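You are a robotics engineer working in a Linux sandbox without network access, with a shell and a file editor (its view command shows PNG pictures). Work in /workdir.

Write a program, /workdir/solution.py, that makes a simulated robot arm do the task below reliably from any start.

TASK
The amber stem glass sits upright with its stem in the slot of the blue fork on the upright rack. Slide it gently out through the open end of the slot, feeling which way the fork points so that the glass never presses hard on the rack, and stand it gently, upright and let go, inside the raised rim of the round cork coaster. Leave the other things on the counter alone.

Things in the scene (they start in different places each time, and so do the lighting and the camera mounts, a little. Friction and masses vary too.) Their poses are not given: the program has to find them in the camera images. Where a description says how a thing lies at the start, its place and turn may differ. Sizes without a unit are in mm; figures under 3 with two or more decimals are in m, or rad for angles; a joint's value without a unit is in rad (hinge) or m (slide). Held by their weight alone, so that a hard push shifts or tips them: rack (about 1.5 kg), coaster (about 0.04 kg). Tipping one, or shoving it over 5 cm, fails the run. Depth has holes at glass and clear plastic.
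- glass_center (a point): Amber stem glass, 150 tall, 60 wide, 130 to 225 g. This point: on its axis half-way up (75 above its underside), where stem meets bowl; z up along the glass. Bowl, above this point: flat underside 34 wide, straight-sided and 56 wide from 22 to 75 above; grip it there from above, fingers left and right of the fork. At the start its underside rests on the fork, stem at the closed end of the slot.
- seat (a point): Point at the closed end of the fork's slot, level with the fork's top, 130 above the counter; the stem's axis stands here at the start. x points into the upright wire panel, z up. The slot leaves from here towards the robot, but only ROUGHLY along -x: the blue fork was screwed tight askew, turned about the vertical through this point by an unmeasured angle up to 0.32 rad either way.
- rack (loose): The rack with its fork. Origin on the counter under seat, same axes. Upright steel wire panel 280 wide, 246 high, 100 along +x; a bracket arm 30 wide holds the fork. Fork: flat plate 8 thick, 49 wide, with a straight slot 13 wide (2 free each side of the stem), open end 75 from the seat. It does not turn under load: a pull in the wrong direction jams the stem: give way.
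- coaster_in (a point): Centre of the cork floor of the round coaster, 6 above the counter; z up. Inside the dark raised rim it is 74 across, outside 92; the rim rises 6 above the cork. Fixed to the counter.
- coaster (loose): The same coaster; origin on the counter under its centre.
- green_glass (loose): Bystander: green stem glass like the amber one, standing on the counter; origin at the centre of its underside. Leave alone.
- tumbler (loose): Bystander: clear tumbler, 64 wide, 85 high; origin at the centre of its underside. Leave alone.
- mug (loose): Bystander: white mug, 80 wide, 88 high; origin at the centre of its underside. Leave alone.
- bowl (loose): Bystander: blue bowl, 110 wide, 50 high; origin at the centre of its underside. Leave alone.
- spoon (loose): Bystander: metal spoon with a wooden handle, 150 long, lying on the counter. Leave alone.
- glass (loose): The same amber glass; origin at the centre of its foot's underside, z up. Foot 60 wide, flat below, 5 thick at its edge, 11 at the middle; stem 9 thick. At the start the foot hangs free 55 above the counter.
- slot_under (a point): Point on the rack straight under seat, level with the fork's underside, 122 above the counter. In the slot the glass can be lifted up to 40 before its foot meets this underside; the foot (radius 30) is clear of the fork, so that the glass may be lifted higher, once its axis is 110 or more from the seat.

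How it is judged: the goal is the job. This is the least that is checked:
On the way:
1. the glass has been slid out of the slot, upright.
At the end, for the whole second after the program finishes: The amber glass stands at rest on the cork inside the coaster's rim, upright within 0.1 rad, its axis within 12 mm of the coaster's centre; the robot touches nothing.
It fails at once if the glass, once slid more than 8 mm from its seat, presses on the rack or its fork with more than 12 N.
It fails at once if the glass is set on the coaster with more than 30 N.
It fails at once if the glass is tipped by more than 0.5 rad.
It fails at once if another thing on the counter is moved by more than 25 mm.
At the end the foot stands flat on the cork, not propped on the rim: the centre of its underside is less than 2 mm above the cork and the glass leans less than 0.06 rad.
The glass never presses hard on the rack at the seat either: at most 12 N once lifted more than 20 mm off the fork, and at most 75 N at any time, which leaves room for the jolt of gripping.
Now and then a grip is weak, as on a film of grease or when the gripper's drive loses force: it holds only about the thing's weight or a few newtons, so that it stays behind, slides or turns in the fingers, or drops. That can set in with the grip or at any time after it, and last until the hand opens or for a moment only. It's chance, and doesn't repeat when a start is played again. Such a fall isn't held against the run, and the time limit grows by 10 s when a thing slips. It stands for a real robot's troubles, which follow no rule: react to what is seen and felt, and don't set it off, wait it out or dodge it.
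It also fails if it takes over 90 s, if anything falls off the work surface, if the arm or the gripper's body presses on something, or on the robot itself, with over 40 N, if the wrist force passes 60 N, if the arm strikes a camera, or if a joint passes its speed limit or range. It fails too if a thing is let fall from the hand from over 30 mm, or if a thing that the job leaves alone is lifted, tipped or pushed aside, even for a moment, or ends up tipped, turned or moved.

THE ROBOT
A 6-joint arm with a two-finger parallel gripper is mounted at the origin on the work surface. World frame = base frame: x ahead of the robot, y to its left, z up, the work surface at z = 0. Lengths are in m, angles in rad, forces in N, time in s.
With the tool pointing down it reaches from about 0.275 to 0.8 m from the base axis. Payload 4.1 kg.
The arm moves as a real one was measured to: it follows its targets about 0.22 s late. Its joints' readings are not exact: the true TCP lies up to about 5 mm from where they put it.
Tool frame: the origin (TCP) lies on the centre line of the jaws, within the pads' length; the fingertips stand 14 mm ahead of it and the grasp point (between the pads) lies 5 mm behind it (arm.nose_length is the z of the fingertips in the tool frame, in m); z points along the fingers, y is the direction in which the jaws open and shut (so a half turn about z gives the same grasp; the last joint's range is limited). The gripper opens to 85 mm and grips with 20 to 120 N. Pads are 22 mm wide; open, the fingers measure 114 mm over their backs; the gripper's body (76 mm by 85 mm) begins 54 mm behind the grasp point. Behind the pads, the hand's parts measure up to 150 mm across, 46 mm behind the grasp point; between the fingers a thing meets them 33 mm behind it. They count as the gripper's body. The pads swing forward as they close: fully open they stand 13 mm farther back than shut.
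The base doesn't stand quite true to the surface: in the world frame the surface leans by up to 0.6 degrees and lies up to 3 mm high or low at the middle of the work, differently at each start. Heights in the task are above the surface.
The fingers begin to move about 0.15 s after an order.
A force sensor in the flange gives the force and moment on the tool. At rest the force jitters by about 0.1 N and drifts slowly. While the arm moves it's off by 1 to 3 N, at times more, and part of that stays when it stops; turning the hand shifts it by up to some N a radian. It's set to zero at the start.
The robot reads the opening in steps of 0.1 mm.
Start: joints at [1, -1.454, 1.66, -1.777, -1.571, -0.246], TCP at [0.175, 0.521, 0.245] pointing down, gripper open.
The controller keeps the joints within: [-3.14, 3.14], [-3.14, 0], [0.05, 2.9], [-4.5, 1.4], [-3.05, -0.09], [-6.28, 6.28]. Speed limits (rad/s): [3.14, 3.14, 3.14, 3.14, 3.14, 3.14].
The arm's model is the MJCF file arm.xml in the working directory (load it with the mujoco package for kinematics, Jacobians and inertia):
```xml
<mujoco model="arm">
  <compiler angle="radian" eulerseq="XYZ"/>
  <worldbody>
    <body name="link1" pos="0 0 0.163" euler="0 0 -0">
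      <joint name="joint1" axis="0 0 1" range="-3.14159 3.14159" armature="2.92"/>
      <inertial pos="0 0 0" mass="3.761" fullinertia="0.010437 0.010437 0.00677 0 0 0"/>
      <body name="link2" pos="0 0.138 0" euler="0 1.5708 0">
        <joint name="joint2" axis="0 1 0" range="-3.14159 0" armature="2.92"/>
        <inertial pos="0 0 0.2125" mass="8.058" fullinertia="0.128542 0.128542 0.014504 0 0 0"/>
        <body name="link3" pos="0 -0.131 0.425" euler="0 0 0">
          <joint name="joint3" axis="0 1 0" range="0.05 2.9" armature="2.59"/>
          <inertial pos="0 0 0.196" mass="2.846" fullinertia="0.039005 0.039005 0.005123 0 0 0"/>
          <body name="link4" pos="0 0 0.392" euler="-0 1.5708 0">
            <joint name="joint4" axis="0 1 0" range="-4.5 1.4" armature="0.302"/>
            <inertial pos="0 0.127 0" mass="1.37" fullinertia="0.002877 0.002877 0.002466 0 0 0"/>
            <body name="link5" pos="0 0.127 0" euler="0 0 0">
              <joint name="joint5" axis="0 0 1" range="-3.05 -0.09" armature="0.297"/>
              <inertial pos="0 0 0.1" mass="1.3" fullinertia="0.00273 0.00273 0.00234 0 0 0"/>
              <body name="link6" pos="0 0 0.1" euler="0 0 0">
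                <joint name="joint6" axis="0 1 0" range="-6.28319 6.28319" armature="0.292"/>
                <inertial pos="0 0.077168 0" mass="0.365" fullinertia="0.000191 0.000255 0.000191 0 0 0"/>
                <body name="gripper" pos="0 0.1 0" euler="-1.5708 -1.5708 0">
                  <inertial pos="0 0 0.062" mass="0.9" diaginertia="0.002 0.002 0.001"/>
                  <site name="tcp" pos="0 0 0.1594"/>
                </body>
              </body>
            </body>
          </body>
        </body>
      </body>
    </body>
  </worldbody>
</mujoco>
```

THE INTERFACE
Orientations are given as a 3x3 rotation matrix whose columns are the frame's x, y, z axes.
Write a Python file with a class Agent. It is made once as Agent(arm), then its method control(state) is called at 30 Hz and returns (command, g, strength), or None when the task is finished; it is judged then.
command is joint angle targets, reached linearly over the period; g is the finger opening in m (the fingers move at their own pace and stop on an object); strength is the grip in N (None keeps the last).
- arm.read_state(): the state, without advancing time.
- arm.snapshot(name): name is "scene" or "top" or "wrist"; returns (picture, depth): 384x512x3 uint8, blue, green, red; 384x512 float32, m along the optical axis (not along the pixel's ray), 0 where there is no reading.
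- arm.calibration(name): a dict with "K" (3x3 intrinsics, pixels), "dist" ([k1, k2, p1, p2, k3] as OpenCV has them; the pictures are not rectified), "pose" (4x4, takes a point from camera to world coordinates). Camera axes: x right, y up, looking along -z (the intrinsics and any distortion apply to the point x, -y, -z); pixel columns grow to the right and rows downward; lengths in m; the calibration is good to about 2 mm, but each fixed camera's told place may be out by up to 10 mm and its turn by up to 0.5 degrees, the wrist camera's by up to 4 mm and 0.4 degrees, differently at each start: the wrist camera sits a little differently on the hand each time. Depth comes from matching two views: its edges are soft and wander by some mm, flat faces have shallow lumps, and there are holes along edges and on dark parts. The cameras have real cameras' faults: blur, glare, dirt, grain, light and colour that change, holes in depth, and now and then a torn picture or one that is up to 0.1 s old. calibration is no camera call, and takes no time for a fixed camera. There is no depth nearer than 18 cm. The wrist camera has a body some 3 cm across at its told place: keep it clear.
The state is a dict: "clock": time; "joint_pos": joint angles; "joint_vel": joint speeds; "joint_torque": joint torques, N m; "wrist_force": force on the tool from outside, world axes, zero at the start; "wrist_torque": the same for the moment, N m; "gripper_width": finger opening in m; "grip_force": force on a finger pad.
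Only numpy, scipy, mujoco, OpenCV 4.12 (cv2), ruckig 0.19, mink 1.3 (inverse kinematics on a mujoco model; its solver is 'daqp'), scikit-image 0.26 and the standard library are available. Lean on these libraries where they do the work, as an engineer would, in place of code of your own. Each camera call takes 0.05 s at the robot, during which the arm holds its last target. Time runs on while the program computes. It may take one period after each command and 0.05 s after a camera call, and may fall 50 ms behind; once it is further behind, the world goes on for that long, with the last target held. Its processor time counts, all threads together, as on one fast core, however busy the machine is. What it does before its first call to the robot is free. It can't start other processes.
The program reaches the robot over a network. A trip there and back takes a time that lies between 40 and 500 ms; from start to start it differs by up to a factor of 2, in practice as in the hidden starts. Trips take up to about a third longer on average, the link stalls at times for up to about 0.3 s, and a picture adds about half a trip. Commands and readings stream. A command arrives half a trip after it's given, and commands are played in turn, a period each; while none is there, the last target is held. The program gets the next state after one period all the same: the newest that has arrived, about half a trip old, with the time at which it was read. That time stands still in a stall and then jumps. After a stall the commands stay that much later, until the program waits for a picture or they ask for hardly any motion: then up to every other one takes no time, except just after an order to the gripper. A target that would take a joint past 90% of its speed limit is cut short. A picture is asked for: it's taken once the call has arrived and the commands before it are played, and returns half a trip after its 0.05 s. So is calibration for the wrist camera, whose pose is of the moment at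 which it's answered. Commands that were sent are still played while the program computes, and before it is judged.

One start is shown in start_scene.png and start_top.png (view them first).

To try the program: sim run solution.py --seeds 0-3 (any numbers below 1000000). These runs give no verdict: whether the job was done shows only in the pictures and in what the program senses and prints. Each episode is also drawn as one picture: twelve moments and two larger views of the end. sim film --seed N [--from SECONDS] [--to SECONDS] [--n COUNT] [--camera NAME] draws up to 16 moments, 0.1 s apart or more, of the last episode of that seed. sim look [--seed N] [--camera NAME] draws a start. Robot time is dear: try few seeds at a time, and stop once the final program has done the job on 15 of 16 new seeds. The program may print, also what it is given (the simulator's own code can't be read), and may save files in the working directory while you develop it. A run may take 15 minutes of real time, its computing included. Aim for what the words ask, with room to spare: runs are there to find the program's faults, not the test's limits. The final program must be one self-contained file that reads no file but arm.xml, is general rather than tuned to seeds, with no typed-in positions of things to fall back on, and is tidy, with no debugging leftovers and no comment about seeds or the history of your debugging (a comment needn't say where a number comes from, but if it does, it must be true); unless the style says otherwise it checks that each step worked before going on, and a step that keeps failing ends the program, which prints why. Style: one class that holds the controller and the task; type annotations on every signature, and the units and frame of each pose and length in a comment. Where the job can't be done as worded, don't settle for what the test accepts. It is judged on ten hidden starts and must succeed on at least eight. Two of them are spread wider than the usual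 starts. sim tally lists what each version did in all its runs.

View /workdir/start_scene.png

View /workdir/start_top.png

```bash
cd /workdir; ls -la; sim --help; sim run --help; sim look --help; sim film --help; nproc
```

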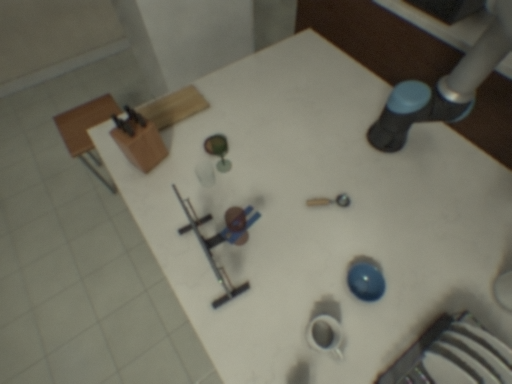

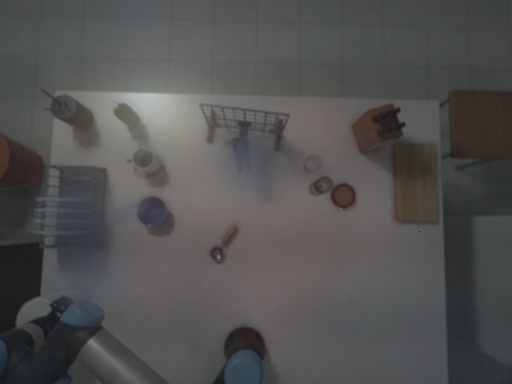

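```text
total 456
drwxr-xr-x  3 agent agent   4096 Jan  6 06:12 .
drwxr-xr-x 23 root  root    4096 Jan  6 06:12 ..
-rw-r--r--  1 agent agent   1908 Jan  1  1970 arm.xml
drwxr-xr-x  2 agent agent   4096 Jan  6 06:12 pics
-rw-r--r--  1 agent agent 218951 Jan  1  1970 start_scene.png
-rw-r--r--  1 agent agent 228705 Jan  1  1970 start_top.png
usage: sim [-h] {run,look,film,tally} ...

positional arguments:
  {run,look,film,tally}

options:
  -h, --help            show this help message and exit
usage: sim run [-h] [--seeds SEEDS] [--film] program

positional arguments:
  program

options:
  -h, --help     show this help message and exit
  --seeds SEEDS
  --film
usage: sim look [-h] [--seed SEED] [--camera CAMERA]

options:
  -h, --help       show this help message and exit
  --seed SEED
  --camera CAMERA
usage: sim film [-h] [--seed SEED] [--from START] [--to STOP] [--n N]
                [--camera CAMERA]

options:
  -h, --help       show this help message and exit
  --seed SEED
  --from START
  --to STOP
  --n N
  --camera CAMERA
4
```

```bash
cd /workdir; for s in 1 2 3 4 5 6; do sim look --seed $s --camera top; done; sim look --seed 1 --camera wrist; sim look --seed 1 --camera scene; sim look --seed 2; ls pics; python -c "import matplotlib"
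```

```text
picture: /workdir/pics/look_1.png
picture: /workdir/pics/look_2.png
picture: /workdir/pics/look_3.png
picture: /workdir/pics/look_4.png
picture: /workdir/pics/look_5.png
picture: /workdir/pics/look_6.png
picture: /workdir/pics/look_7.png
picture: /workdir/pics/look_8.png
picture: /workdir/pics/look_9.png
look_1.png
look_2.png
look_3.png
look_4.png
look_5.png
look_6.png
look_7.png
look_8.png
look_9.png
Traceback (most recent call last):
  File "<string>", line 1, in <module>
    import matplotlib
ModuleNotFoundError: No module named 'matplotlib'
```

```bash
cd /workdir; python -c "
import cv2,numpy as np
I=[cv2.imread(f'pics/look_{i}.png') for i in range(1,10)]
print([i.shape for i in I])
I=[cv2.resize(i,(512,384)) for i in I]
cv2.imwrite('m.png',np.vstack([np.hstack(I[k:k+3]) for k in (0,3,6)]))"
```

View /workdir/m.png

```text
[(384, 512, 3), (384, 512, 3), (384, 512, 3), (384, 512, 3), (384, 512, 3), (384, 512, 3), (384, 512, 3), (384, 512, 3), (384, 512, 3)]
```

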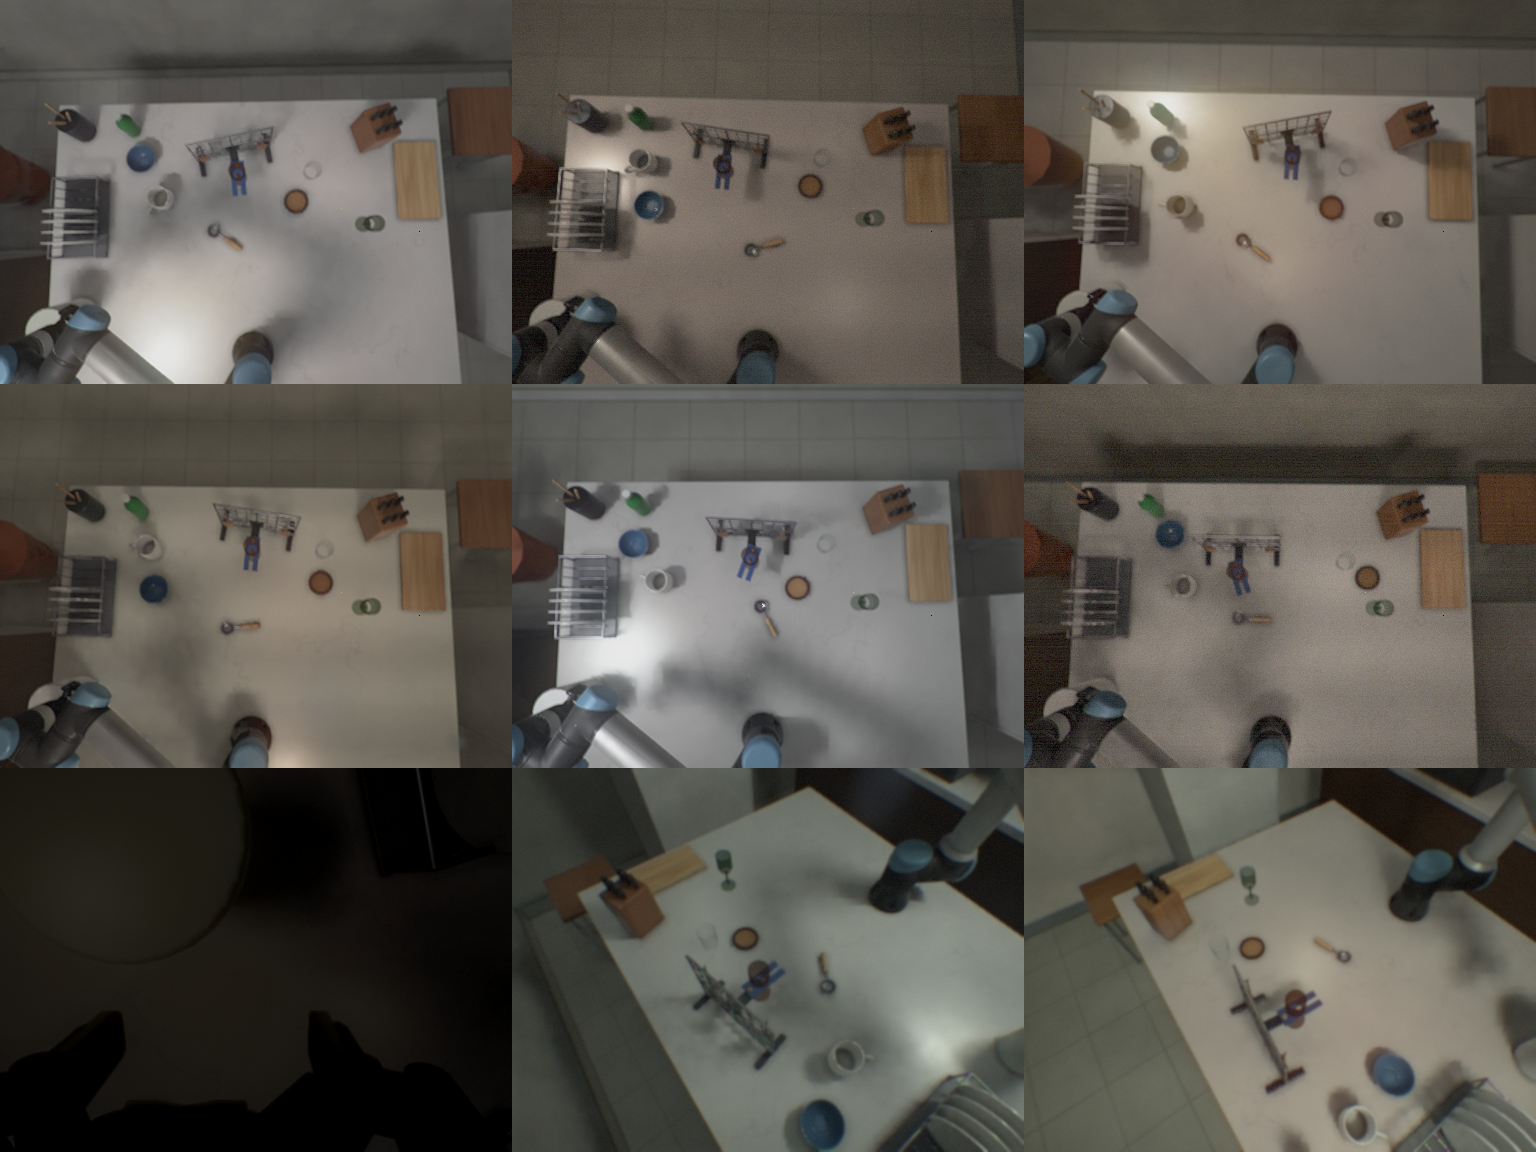

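```bash
cd /workdir; mkdir -p data; cat > g0.py <<'E'
import numpy as np, pickle, time, os
class Agent:
    def __init__(s, arm):
        s.arm=arm; s.n=0
        print([a for a in dir(arm) if not a.startswith('_')], arm.nose_length)
        d={}
        for c in ('top','scene','wrist'):
            t=arm.read_state()['clock']
            d[c]=(*arm.snapshot(c),arm.calibration(c))
            print(c,t,arm.read_state()['clock'],d[c][2])
        d['state']=arm.read_state(); print(d['state'])
        pickle.dump(d,open(f'data/s_{int(time.time()*1000)}.pkl','wb'))
    def control(s,st):
        s.n+=1
        print(st['clock'],st['wrist_force'],st['joint_pos'])
        if s.n>5: return None
        return st['joint_pos'],0.085,None
E
sim run g0.py --seeds 0; ls data pics
```

```text
seed 0: ran (2.25 s)
  peaks (forces smoothed over 0.04 s; joint_speed as a share of its limit): {'wrist_N': 0.02, 'joint_speed': 0.0}
  printed:
    ['IKError', 'calibration', 'nose_length', 'read_state', 'snapshot'] 0.014
    top 0.0 0.1417 {'K': array([[330.00533333,   0.        , 255.5       ],
           [  0.        , 330.00533333, 191.5       ],
           [  0.        ,   0.        ,   1.        ]]), 'dist': array([-0.,  0.,  0.,  0.,  0.]), 'pose': array([[-0.01018386,  0.99429337, -0.10619312,  0.4558949 ],
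           [-0.99994069, -0.01053618, -0.00275716, -0.03119767],
           [-0.0038603 ,  0.10615874,  0.9943417 ,  1.23931543],
           [ 0.        ,  0.        ,  0.        ,  1.        ]])}
    scene 0.1417 0.375 {'K': array([[278.592     ,   0.        , 259.23333333],
           [  0.        , 278.592     , 194.87066667],
           [  0.        ,   0.        ,   1.        ]]), 'dist': array([0., 0., 0., 0., 0.]), 'pose': array([[-0.82607711, -0.49063443,  0.27726245,  0.80159642],
           [ 0.5633953 , -0.73076742,  0.38544095,  0.32544159],
           [ 0.01350376,  0.4746123 ,  0.88009137,  0.87014143],
           [ 0.        ,  0.        ,  0.        ,  1.        ]])}
    wrist 0.375 0.6583 {'K': array([[311.04 ,   0.   , 256.26 ],
           [  0.   , 310.752, 193.084],
           [  0.   ,   0.   ,   1.   ]]), 'dist': array([-0.05332,  0.06138, -0.0001 ,  0.00027, -0.02009]), 'pose': array([[ 0.94813199,  0.30726634,  0.08144402,  0.21201549],
           [-0.31787472,  0.91552724,  0.24650667,  0.57791311],
           [ 0.00117898, -0.25960986,  0.96571286,  0.37413475],
           [ 0.        ,  0.        ,  0.        ,  1.        ]])}
    {'clock': 0.6583, 'joint_pos': array([ 0.9999  , -1.4535  ,  1.659996, -1.777308, -1.5708  , -0.246108]), 'joint_vel': array([ 3.93052365e-05, -1.52987152e-04,  8.61556989e-04,  2.14065721e-04,
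            1.74154033e-04,  2.41188678e-04]), 'joint_torque': array([-1.46991237e-02, -2.78153880e+01, -2.26865271e+01, -2.50697248e+00,
           -3.98836455e-03, -1.05871550e-02]), 'wrist_force': array([-0.12799135, -0.02795795,  0.00824338]), 'wrist_torque': array([-0.0093109 , -0.00083147, -0.00239057]), 'grip_force': 0.0, 'gripper_width': 0.08535}
    0.6583 [-0.12799135 -0.02795795  0.00824338] [ 0.9999   -1.4535    1.659996 -1.777308 -1.5708   -0.246108]
    0.6917 [-0.15971998 -0.04697344  0.09692998] [ 0.9999   -1.4535    1.659996 -1.777296 -1.5708   -0.246096]
    0.7167 [0.0075789  0.05147381 0.07723066] [ 0.9999   -1.4535    1.659996 -1.777296 -1.5708   -0.246096]
    0.7167 [0.0075789  0.05147381 0.07723066] [ 0.9999   -1.4535    1.659996 -1.777296 -1.5708   -0.246096]
    0.7917 [ 0.09059957  0.07464547 -0.02940103] [ 0.9999   -1.4535    1.659996 -1.777308 -1.5708   -0.246096]
    0.8167 [-0.05496129 -0.27652496 -0.09785149] [ 0.9999   -1.4535    1.660008 -1.777308 -1.5708   -0.246096]
seed 0 drawn, picture: /workdir/pics/film_1_0.png
1 run
data:
s_1799216007968.pkl

pics:
film_1_0.png
look_1.png
look_2.png
look_3.png
look_4.png
look_5.png
look_6.png
look_7.png
look_8.png
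look_9.png
```

```bash
cd /workdir; cat > v.py <<'E'
import pickle,glob,cv2,numpy as np,mujoco
d=pickle.load(open(glob.glob('data/s_*')[0],'rb'))
m=mujoco.MjModel.from_xml_path('arm.xml');D=mujoco.MjData(m);D.qpos[:]=d['state']['joint_pos'];mujoco.mj_forward(m,D)
T=np.eye(4);T[:3,:3]=D.site_xmat[0].reshape(3,3);T[:3,3]=D.site_xpos[0]
np.set_printoptions(precision=4,suppress=True)
print(T);print(np.linalg.inv(T)@d['wrist'][2]['pose'])
rows=[]
for c in ('top','scene'):
    im,dep,cal=d[c];K=cal['K'];v,u=np.mgrid[:384,:512]
    P=np.stack([(u-K[0,2])/K[0,0]*dep,-(v-K[1,2])/K[1,1]*dep,-dep],-1)@cal['pose'][:3,:3].T+cal['pose'][:3,3]
    z=cv2.applyColorMap(np.clip((P[...,2]+.02)/.25*255,0,255).astype('u1'),cv2.COLORMAP_TURBO);z[dep==0]=0
    rows.append(np.hstack([im,z]))
cv2.imwrite('m.png',cv2.resize(np.vstack(rows),None,fx=1.6,fy=1.6))
E
python v.py
```

View /workdir/m.png

View /workdir/pics/film_1_0.png

```text
[[ 0.3191  0.9477  0.      0.1755]
 [ 0.9477 -0.3191  0.      0.5212]
 [ 0.      0.     -1.      0.2453]
 [ 0.      0.      0.      1.    ]]
[[ 0.0013  0.9657  0.2596  0.0654]
 [ 1.     -0.0009 -0.0015  0.0165]
 [-0.0012  0.2596 -0.9657 -0.1288]
 [ 0.      0.      0.      1.    ]]
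```

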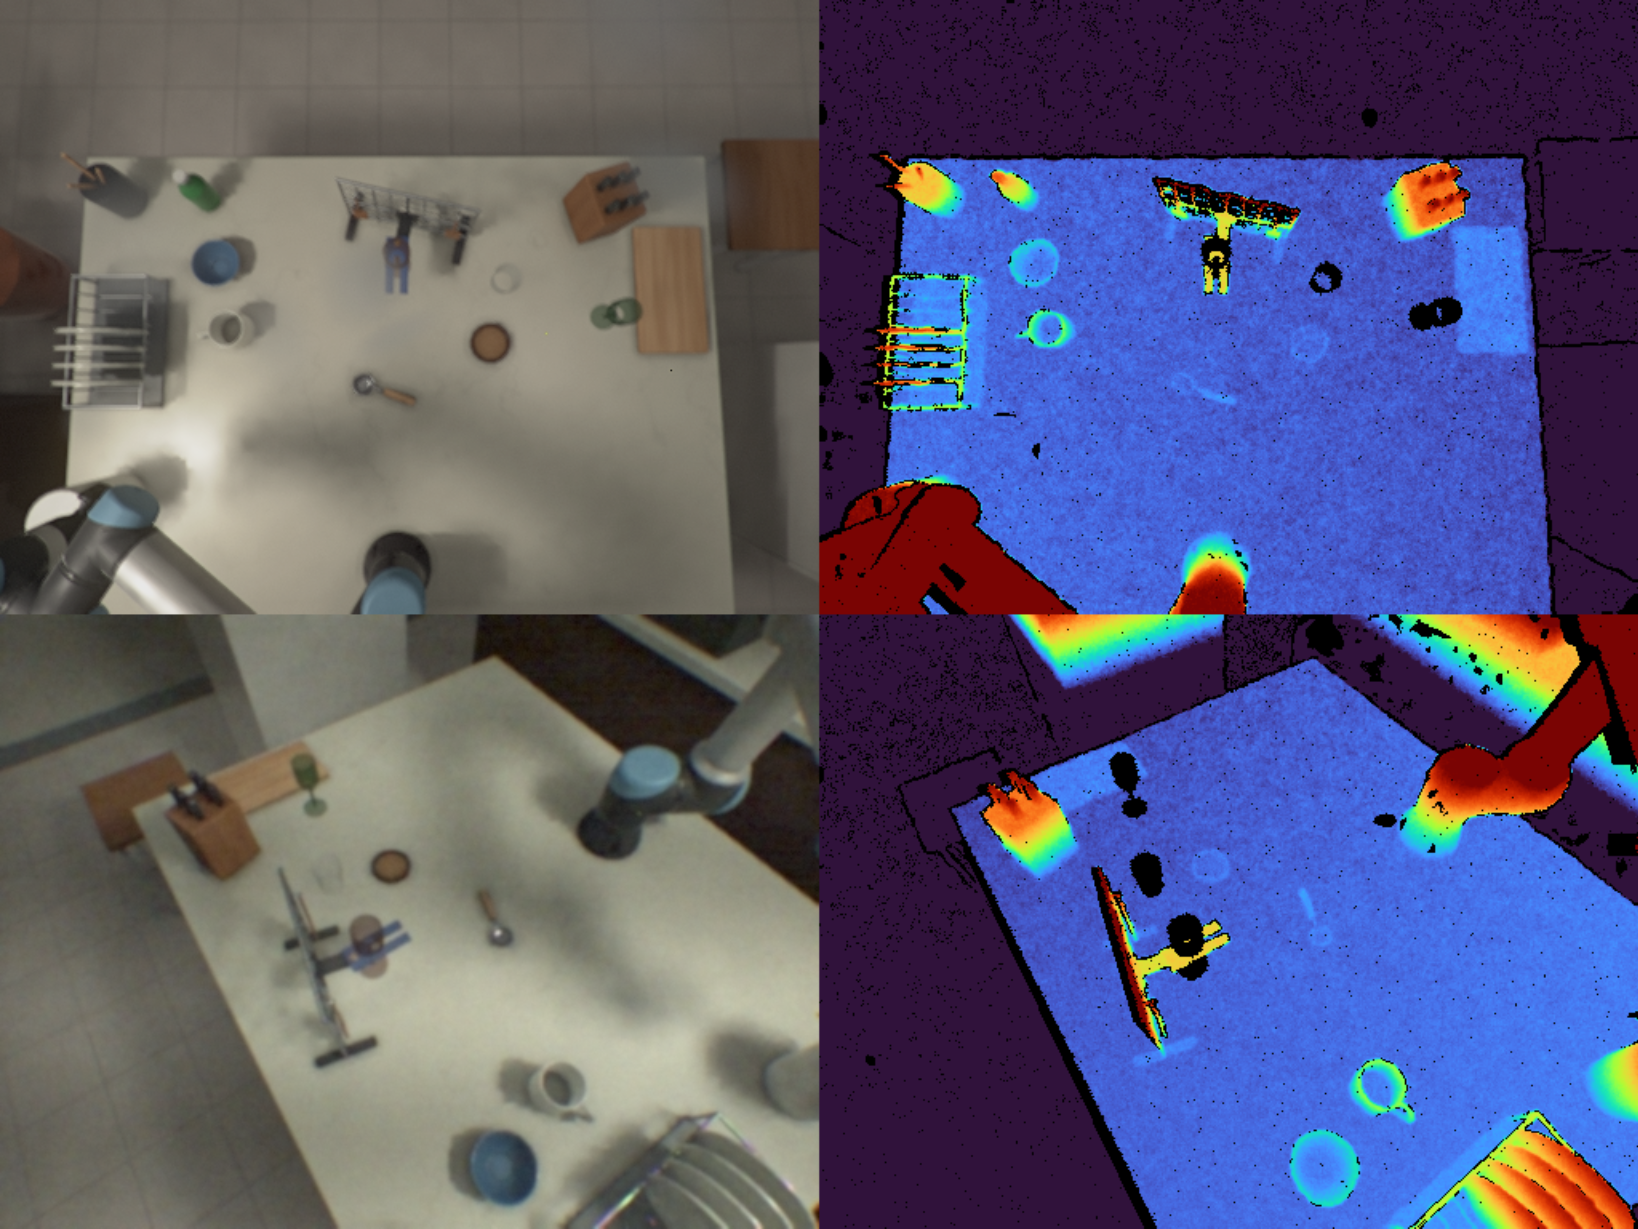

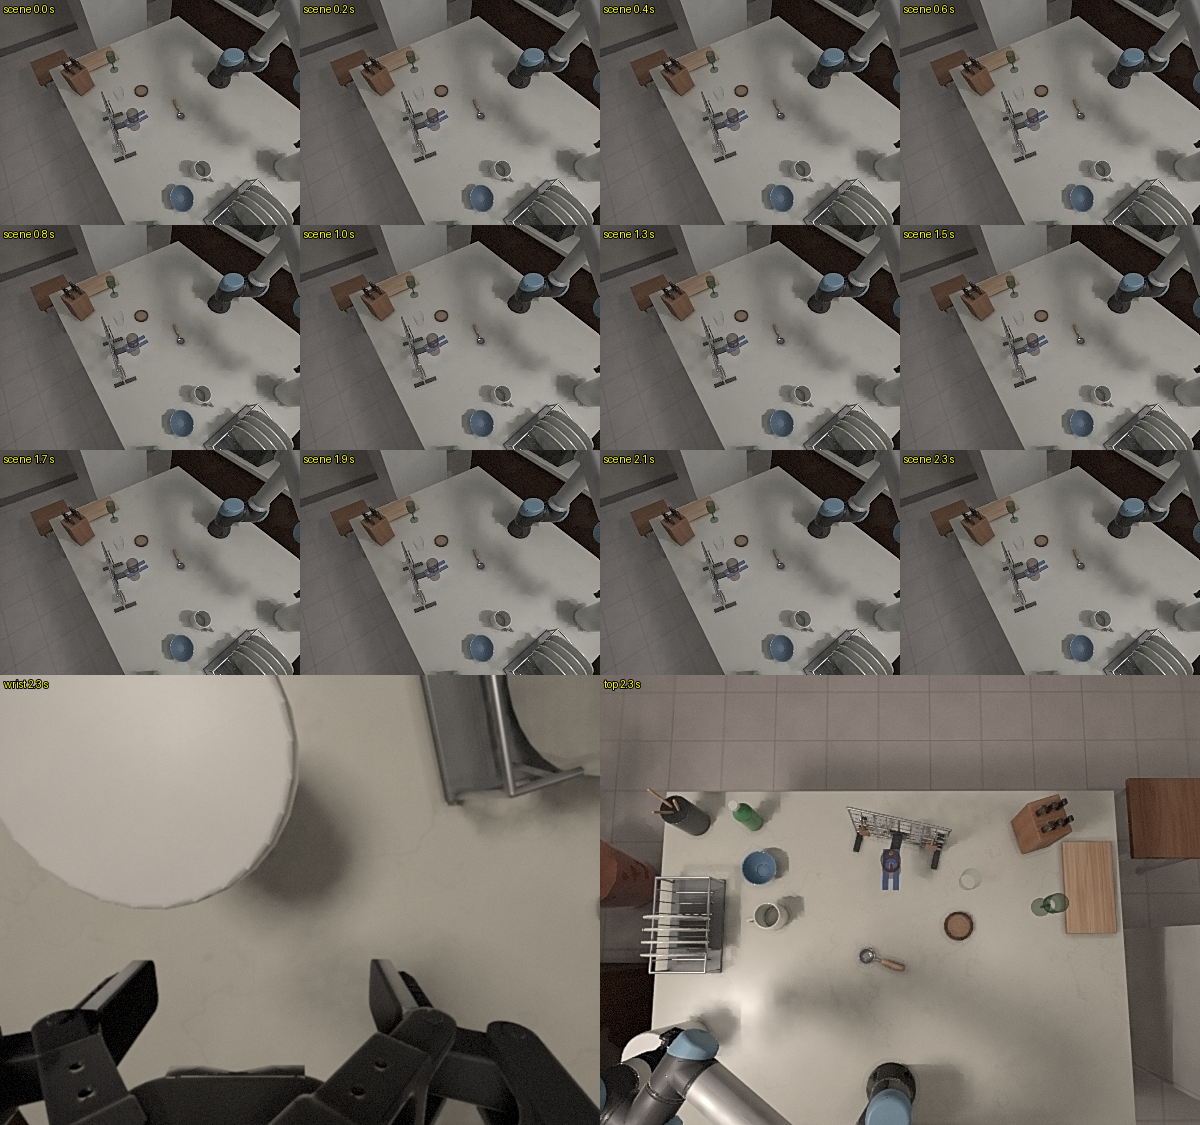

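```bash
cd /workdir; cat > g1.py <<'E'
import numpy as np, pickle, time, cv2, mujoco, mink, ruckig
from scipy import ndimage as ni
DT=1/30
def cloud(dep,cal):
    K=cal['K'];v,u=np.mgrid[:384,:512]
    return np.stack([(u-K[0,2])/K[0,0]*dep,-(v-K[1,2])/K[1,1]*dep,-dep],-1)@cal['pose'][:3,:3].T+cal['pose'][:3,3]
def coarse(im,dep,cal):
    P=cloud(dep,cal); f=cv2.GaussianBlur(im,(0,0),1).astype(float)+1
    ok=(dep>0)&(P[...,0]>.25)&(P[...,0]<.8)&(abs(P[...,1])<.45)
    tab=ok&(abs(P[...,2])<.02); f/=np.median(f[tab],0); z=P[...,2]-np.median(P[...,2][tab])
    blue=np.log(f[...,0]/f[...,2])
    s=cv2.GaussianBlur((ok&(abs(z-.13)<.02))*np.clip(blue,0,.4),(0,0),5); v,u=np.unravel_index(s.argmax(),s.shape)
    m=ok&(abs(z-.13)<.02)&(blue>.1); vv,uu=np.mgrid[:384,:512]; m&=np.hypot(vv-v,uu-u)<20
    fork=P[m].mean(0)
    r=np.hypot(*np.mgrid[-18:19,-18:19])*.0037
    fl=lambda a,k:cv2.filter2D(a,-1,k/k.sum())
    L=np.log(f.mean(-1)); sc=np.minimum(fl(-blue,r<.032)-fl(-blue,(r>.052)&(r<.062)),fl(L,(r>.052)&(r<.062))-fl(L,(r>.037)&(r<.046)))*tab
    v,u=np.unravel_index(sc.argmax(),s.shape)
    return fork,P[v,u]
class Agent:
    def __init__(s, arm):
        s.arm=arm; s.m=mujoco.MjModel.from_xml_path('arm.xml'); s.c=mink.Configuration(s.m); s.d=mujoco.MjData(s.m)
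        s.t=mink.FrameTask('tcp','site',1.,1.); s.g=.085; s.f=40; s.gen=s.run(); s.D={}; s.log=[]
    def fk(s,q):
        s.d.qpos[:]=q; mujoco.mj_kinematics(s.m,s.d); T=np.eye(4);T[:3,:3]=s.d.site_xmat[0].reshape(3,3);T[:3,3]=s.d.site_xpos[0]; return T
    def control(s,st):
        s.st=st
        try: next(s.gen)
        except StopIteration:
            s.D['log']=s.log
            pickle.dump(s.D,open(f'data/w_{int(time.time()*1000)}.pkl','wb')); return None
        c,n=np.cos(s.p[3]),np.sin(s.p[3]); T=np.eye(4); T[:3,:3]=[[c,n,0],[n,-c,0],[0,0,-1]]; T[:3,3]=s.p[:3]
        s.t.set_target(mink.SE3.from_matrix(T))
        for i in range(3): s.c.integrate_inplace(mink.solve_ik(s.c,[s.t],DT,'daqp',damping=1e-9,limits=[]),DT)
        s.log.append([st['clock'],*s.p,*s.fk(st['joint_pos'])[:3,3],*st['wrist_force'],*st['wrist_torque'],st['gripper_width'],st['grip_force']])
        return s.c.q.copy(),s.g,s.f
    def move(s,p,v=.4,a=.8):
        i=ruckig.InputParameter(4); i.current_position=list(s.p); i.target_position=list(p); i.max_velocity=[v]*3+[1.8]; i.max_acceleration=[a]*3+[4]; i.max_jerk=[5*a]*3+[20]; i.synchronization=ruckig.Synchronization.Phase
        tr=ruckig.Trajectory(4); ruckig.Ruckig(4).calculate(i,tr)
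        for t in np.arange(DT,tr.duration+DT,DT):
            s.p=np.array(tr.at_time(min(t,tr.duration))[0]); yield
    def wait(s,t):
        for i in range(int(t/DT)): yield
    def snap(s,n,c='wrist'):
        yield from s.wait(.6)
        s.D[n]=(*s.arm.snapshot(c),s.arm.calibration(c),s.fk(s.arm.read_state()['joint_pos']),s.p.copy())
        if c=='wrist': print(n,s.st['clock'],(np.linalg.inv(s.D[n][3])@s.D[n][2]['pose'])[:3,3].round(4),(s.D[n][3][:3,3]-s.p[:3]).round(4))
    def run(s):
        s.c.update(s.st['joint_pos']); T=s.fk(s.st['joint_pos']); s.p=np.r_[T[:3,3],np.arctan2(T[1,0],T[0,0])]
        yield from s.snap('top','top'); yield from s.snap('scene','scene')
        fork,co=coarse(*s.D['top'][:3]); print(fork,co)
        yield from s.move(s.p+[0,0,.11,0])
        yield from s.move([*co[:2],.35,0]); yield from s.move([*co[:2],.22,0]); yield from s.snap('c0')
        yield from s.move([*co[:2],.22,np.pi]); yield from s.snap('c1')
        yield from s.move([*co[:2],.3,np.pi])
        yield from s.move([fork[0]+.02,fork[1],.28,np.pi]); yield from s.snap('f1')
        yield from s.move([fork[0]+.02,fork[1],.28,0]); yield from s.snap('f0')
E
sim run g1.py --seeds 1-4
cat > v.py <<'E'
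import pickle,glob,cv2,numpy as np,sys
from g1 import cloud
rows=[]
for f in sorted(glob.glob('data/w_*'))[int(sys.argv[1]):int(sys.argv[2])]:
    d=pickle.load(open(f,'rb'));a=[];b=[]
    for c in ('c0','c1','f1','f0'):
        im,dep,cal=d[c][:3];P=cloud(dep,cal)
        z=cv2.applyColorMap(np.clip((P[...,2]+.02)/.25*255,0,255).astype('u1'),cv2.COLORMAP_TURBO);z[dep==0]=0
        a.append(im);b.append(z)
    rows+=[np.hstack(a),np.hstack(b)]
cv2.imwrite(sys.argv[3],np.vstack(rows))
E
python v.py 0 2 m.png; python v.py 2 4 m2.png
```

View /workdir/m.png

View /workdir/m2.png

```text
seed 1: ran (18.06 s, 0.2 s of it while the program computed)
  peaks (forces smoothed over 0.04 s; joint_speed as a share of its limit): {'wrist_N': 1.08, 'joint_speed': 0.57}
  printed:
    [0.59649358 0.04938122 0.12554951] [ 0.53985589 -0.16109568  0.00468394]
    c0 6.825 [ 0.0654  0.0165 -0.1288] [-0.  0.  0.]
    c1 10.125 [ 0.0654  0.0165 -0.1288] [-0. -0. -0.]
    f1 13.15 [ 0.0654  0.0165 -0.1288] [-0. -0. -0.]
    f0 16.4333 [ 0.0654  0.0165 -0.1288] [-0.  0. -0.]
seed 2: ran (18.31 s, 0.2 s of it while the program computed)
  peaks (forces smoothed over 0.04 s; joint_speed as a share of its limit): {'wrist_N': 1.13, 'joint_speed': 0.57}
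  printed:
    [0.62286003 0.12799728 0.13405457] [ 0.61890758 -0.18644254  0.00843331]
    c0 6.9167 [ 0.0654  0.0165 -0.1288] [0. 0. 0.]
    c1 10.1583 [ 0.0654  0.0165 -0.1288] [-0.  0.  0.]
    f1 13.3583 [ 0.0654  0.0165 -0.1288] [-0. -0.  0.]
    f0 16.6 [ 0.0654  0.0165 -0.1288] [-0.  0. -0.]
seed 3: ran (17.67 s, 0.22 s of it while the program computed)
  peaks (forces smoothed over 0.04 s; joint_speed as a share of its limit): {'wrist_N': 1.16, 'joint_speed': 0.57}
  printed:
    [ 0.64069822 -0.04462962  0.12888717] [ 0.50822379 -0.20037007  0.00854953]
    c0 6.8583 [ 0.0654  0.0165 -0.1288] [-0. -0.  0.]
    c1 10.0667 [ 0.0654  0.0165 -0.1288] [ 0. -0.  0.]
    f1 12.8833 [ 0.0654  0.0165 -0.1288] [-0. -0.  0.]
    f0 16.1333 [ 0.0654  0.0165 -0.1288] [ 0. -0.  0.]
seed 4: ran (18.05 s, 0.23 s of it while the program computed)
  peaks (forces smoothed over 0.04 s; joint_speed as a share of its limit): {'wrist_N': 2.17, 'joint_speed': 0.57}
  printed:
    [0.63150209 0.00783685 0.12326447] [ 0.56296742 -0.2534163  -0.00538252]
    c0 7.025 [ 0.0654  0.0165 -0.1288] [0. 0. 0.]
    c1 10.25 [ 0.0654  0.0165 -0.1288] [-0. -0. -0.]
    f1 13.2917 [ 0.0654  0.0165 -0.1288] [-0. -0.  0.]
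    f0 16.5083 [ 0.0654  0.0165 -0.1288] [0. 0. 0.]
seed 1 drawn, picture: /workdir/pics/film_5_1.png
seed 2 drawn, picture: /workdir/pics/film_5_2.png
seed 3 drawn, picture: /workdir/pics/film_5_3.png
seed 4 drawn, picture: /workdir/pics/film_5_4.png
4 run
```

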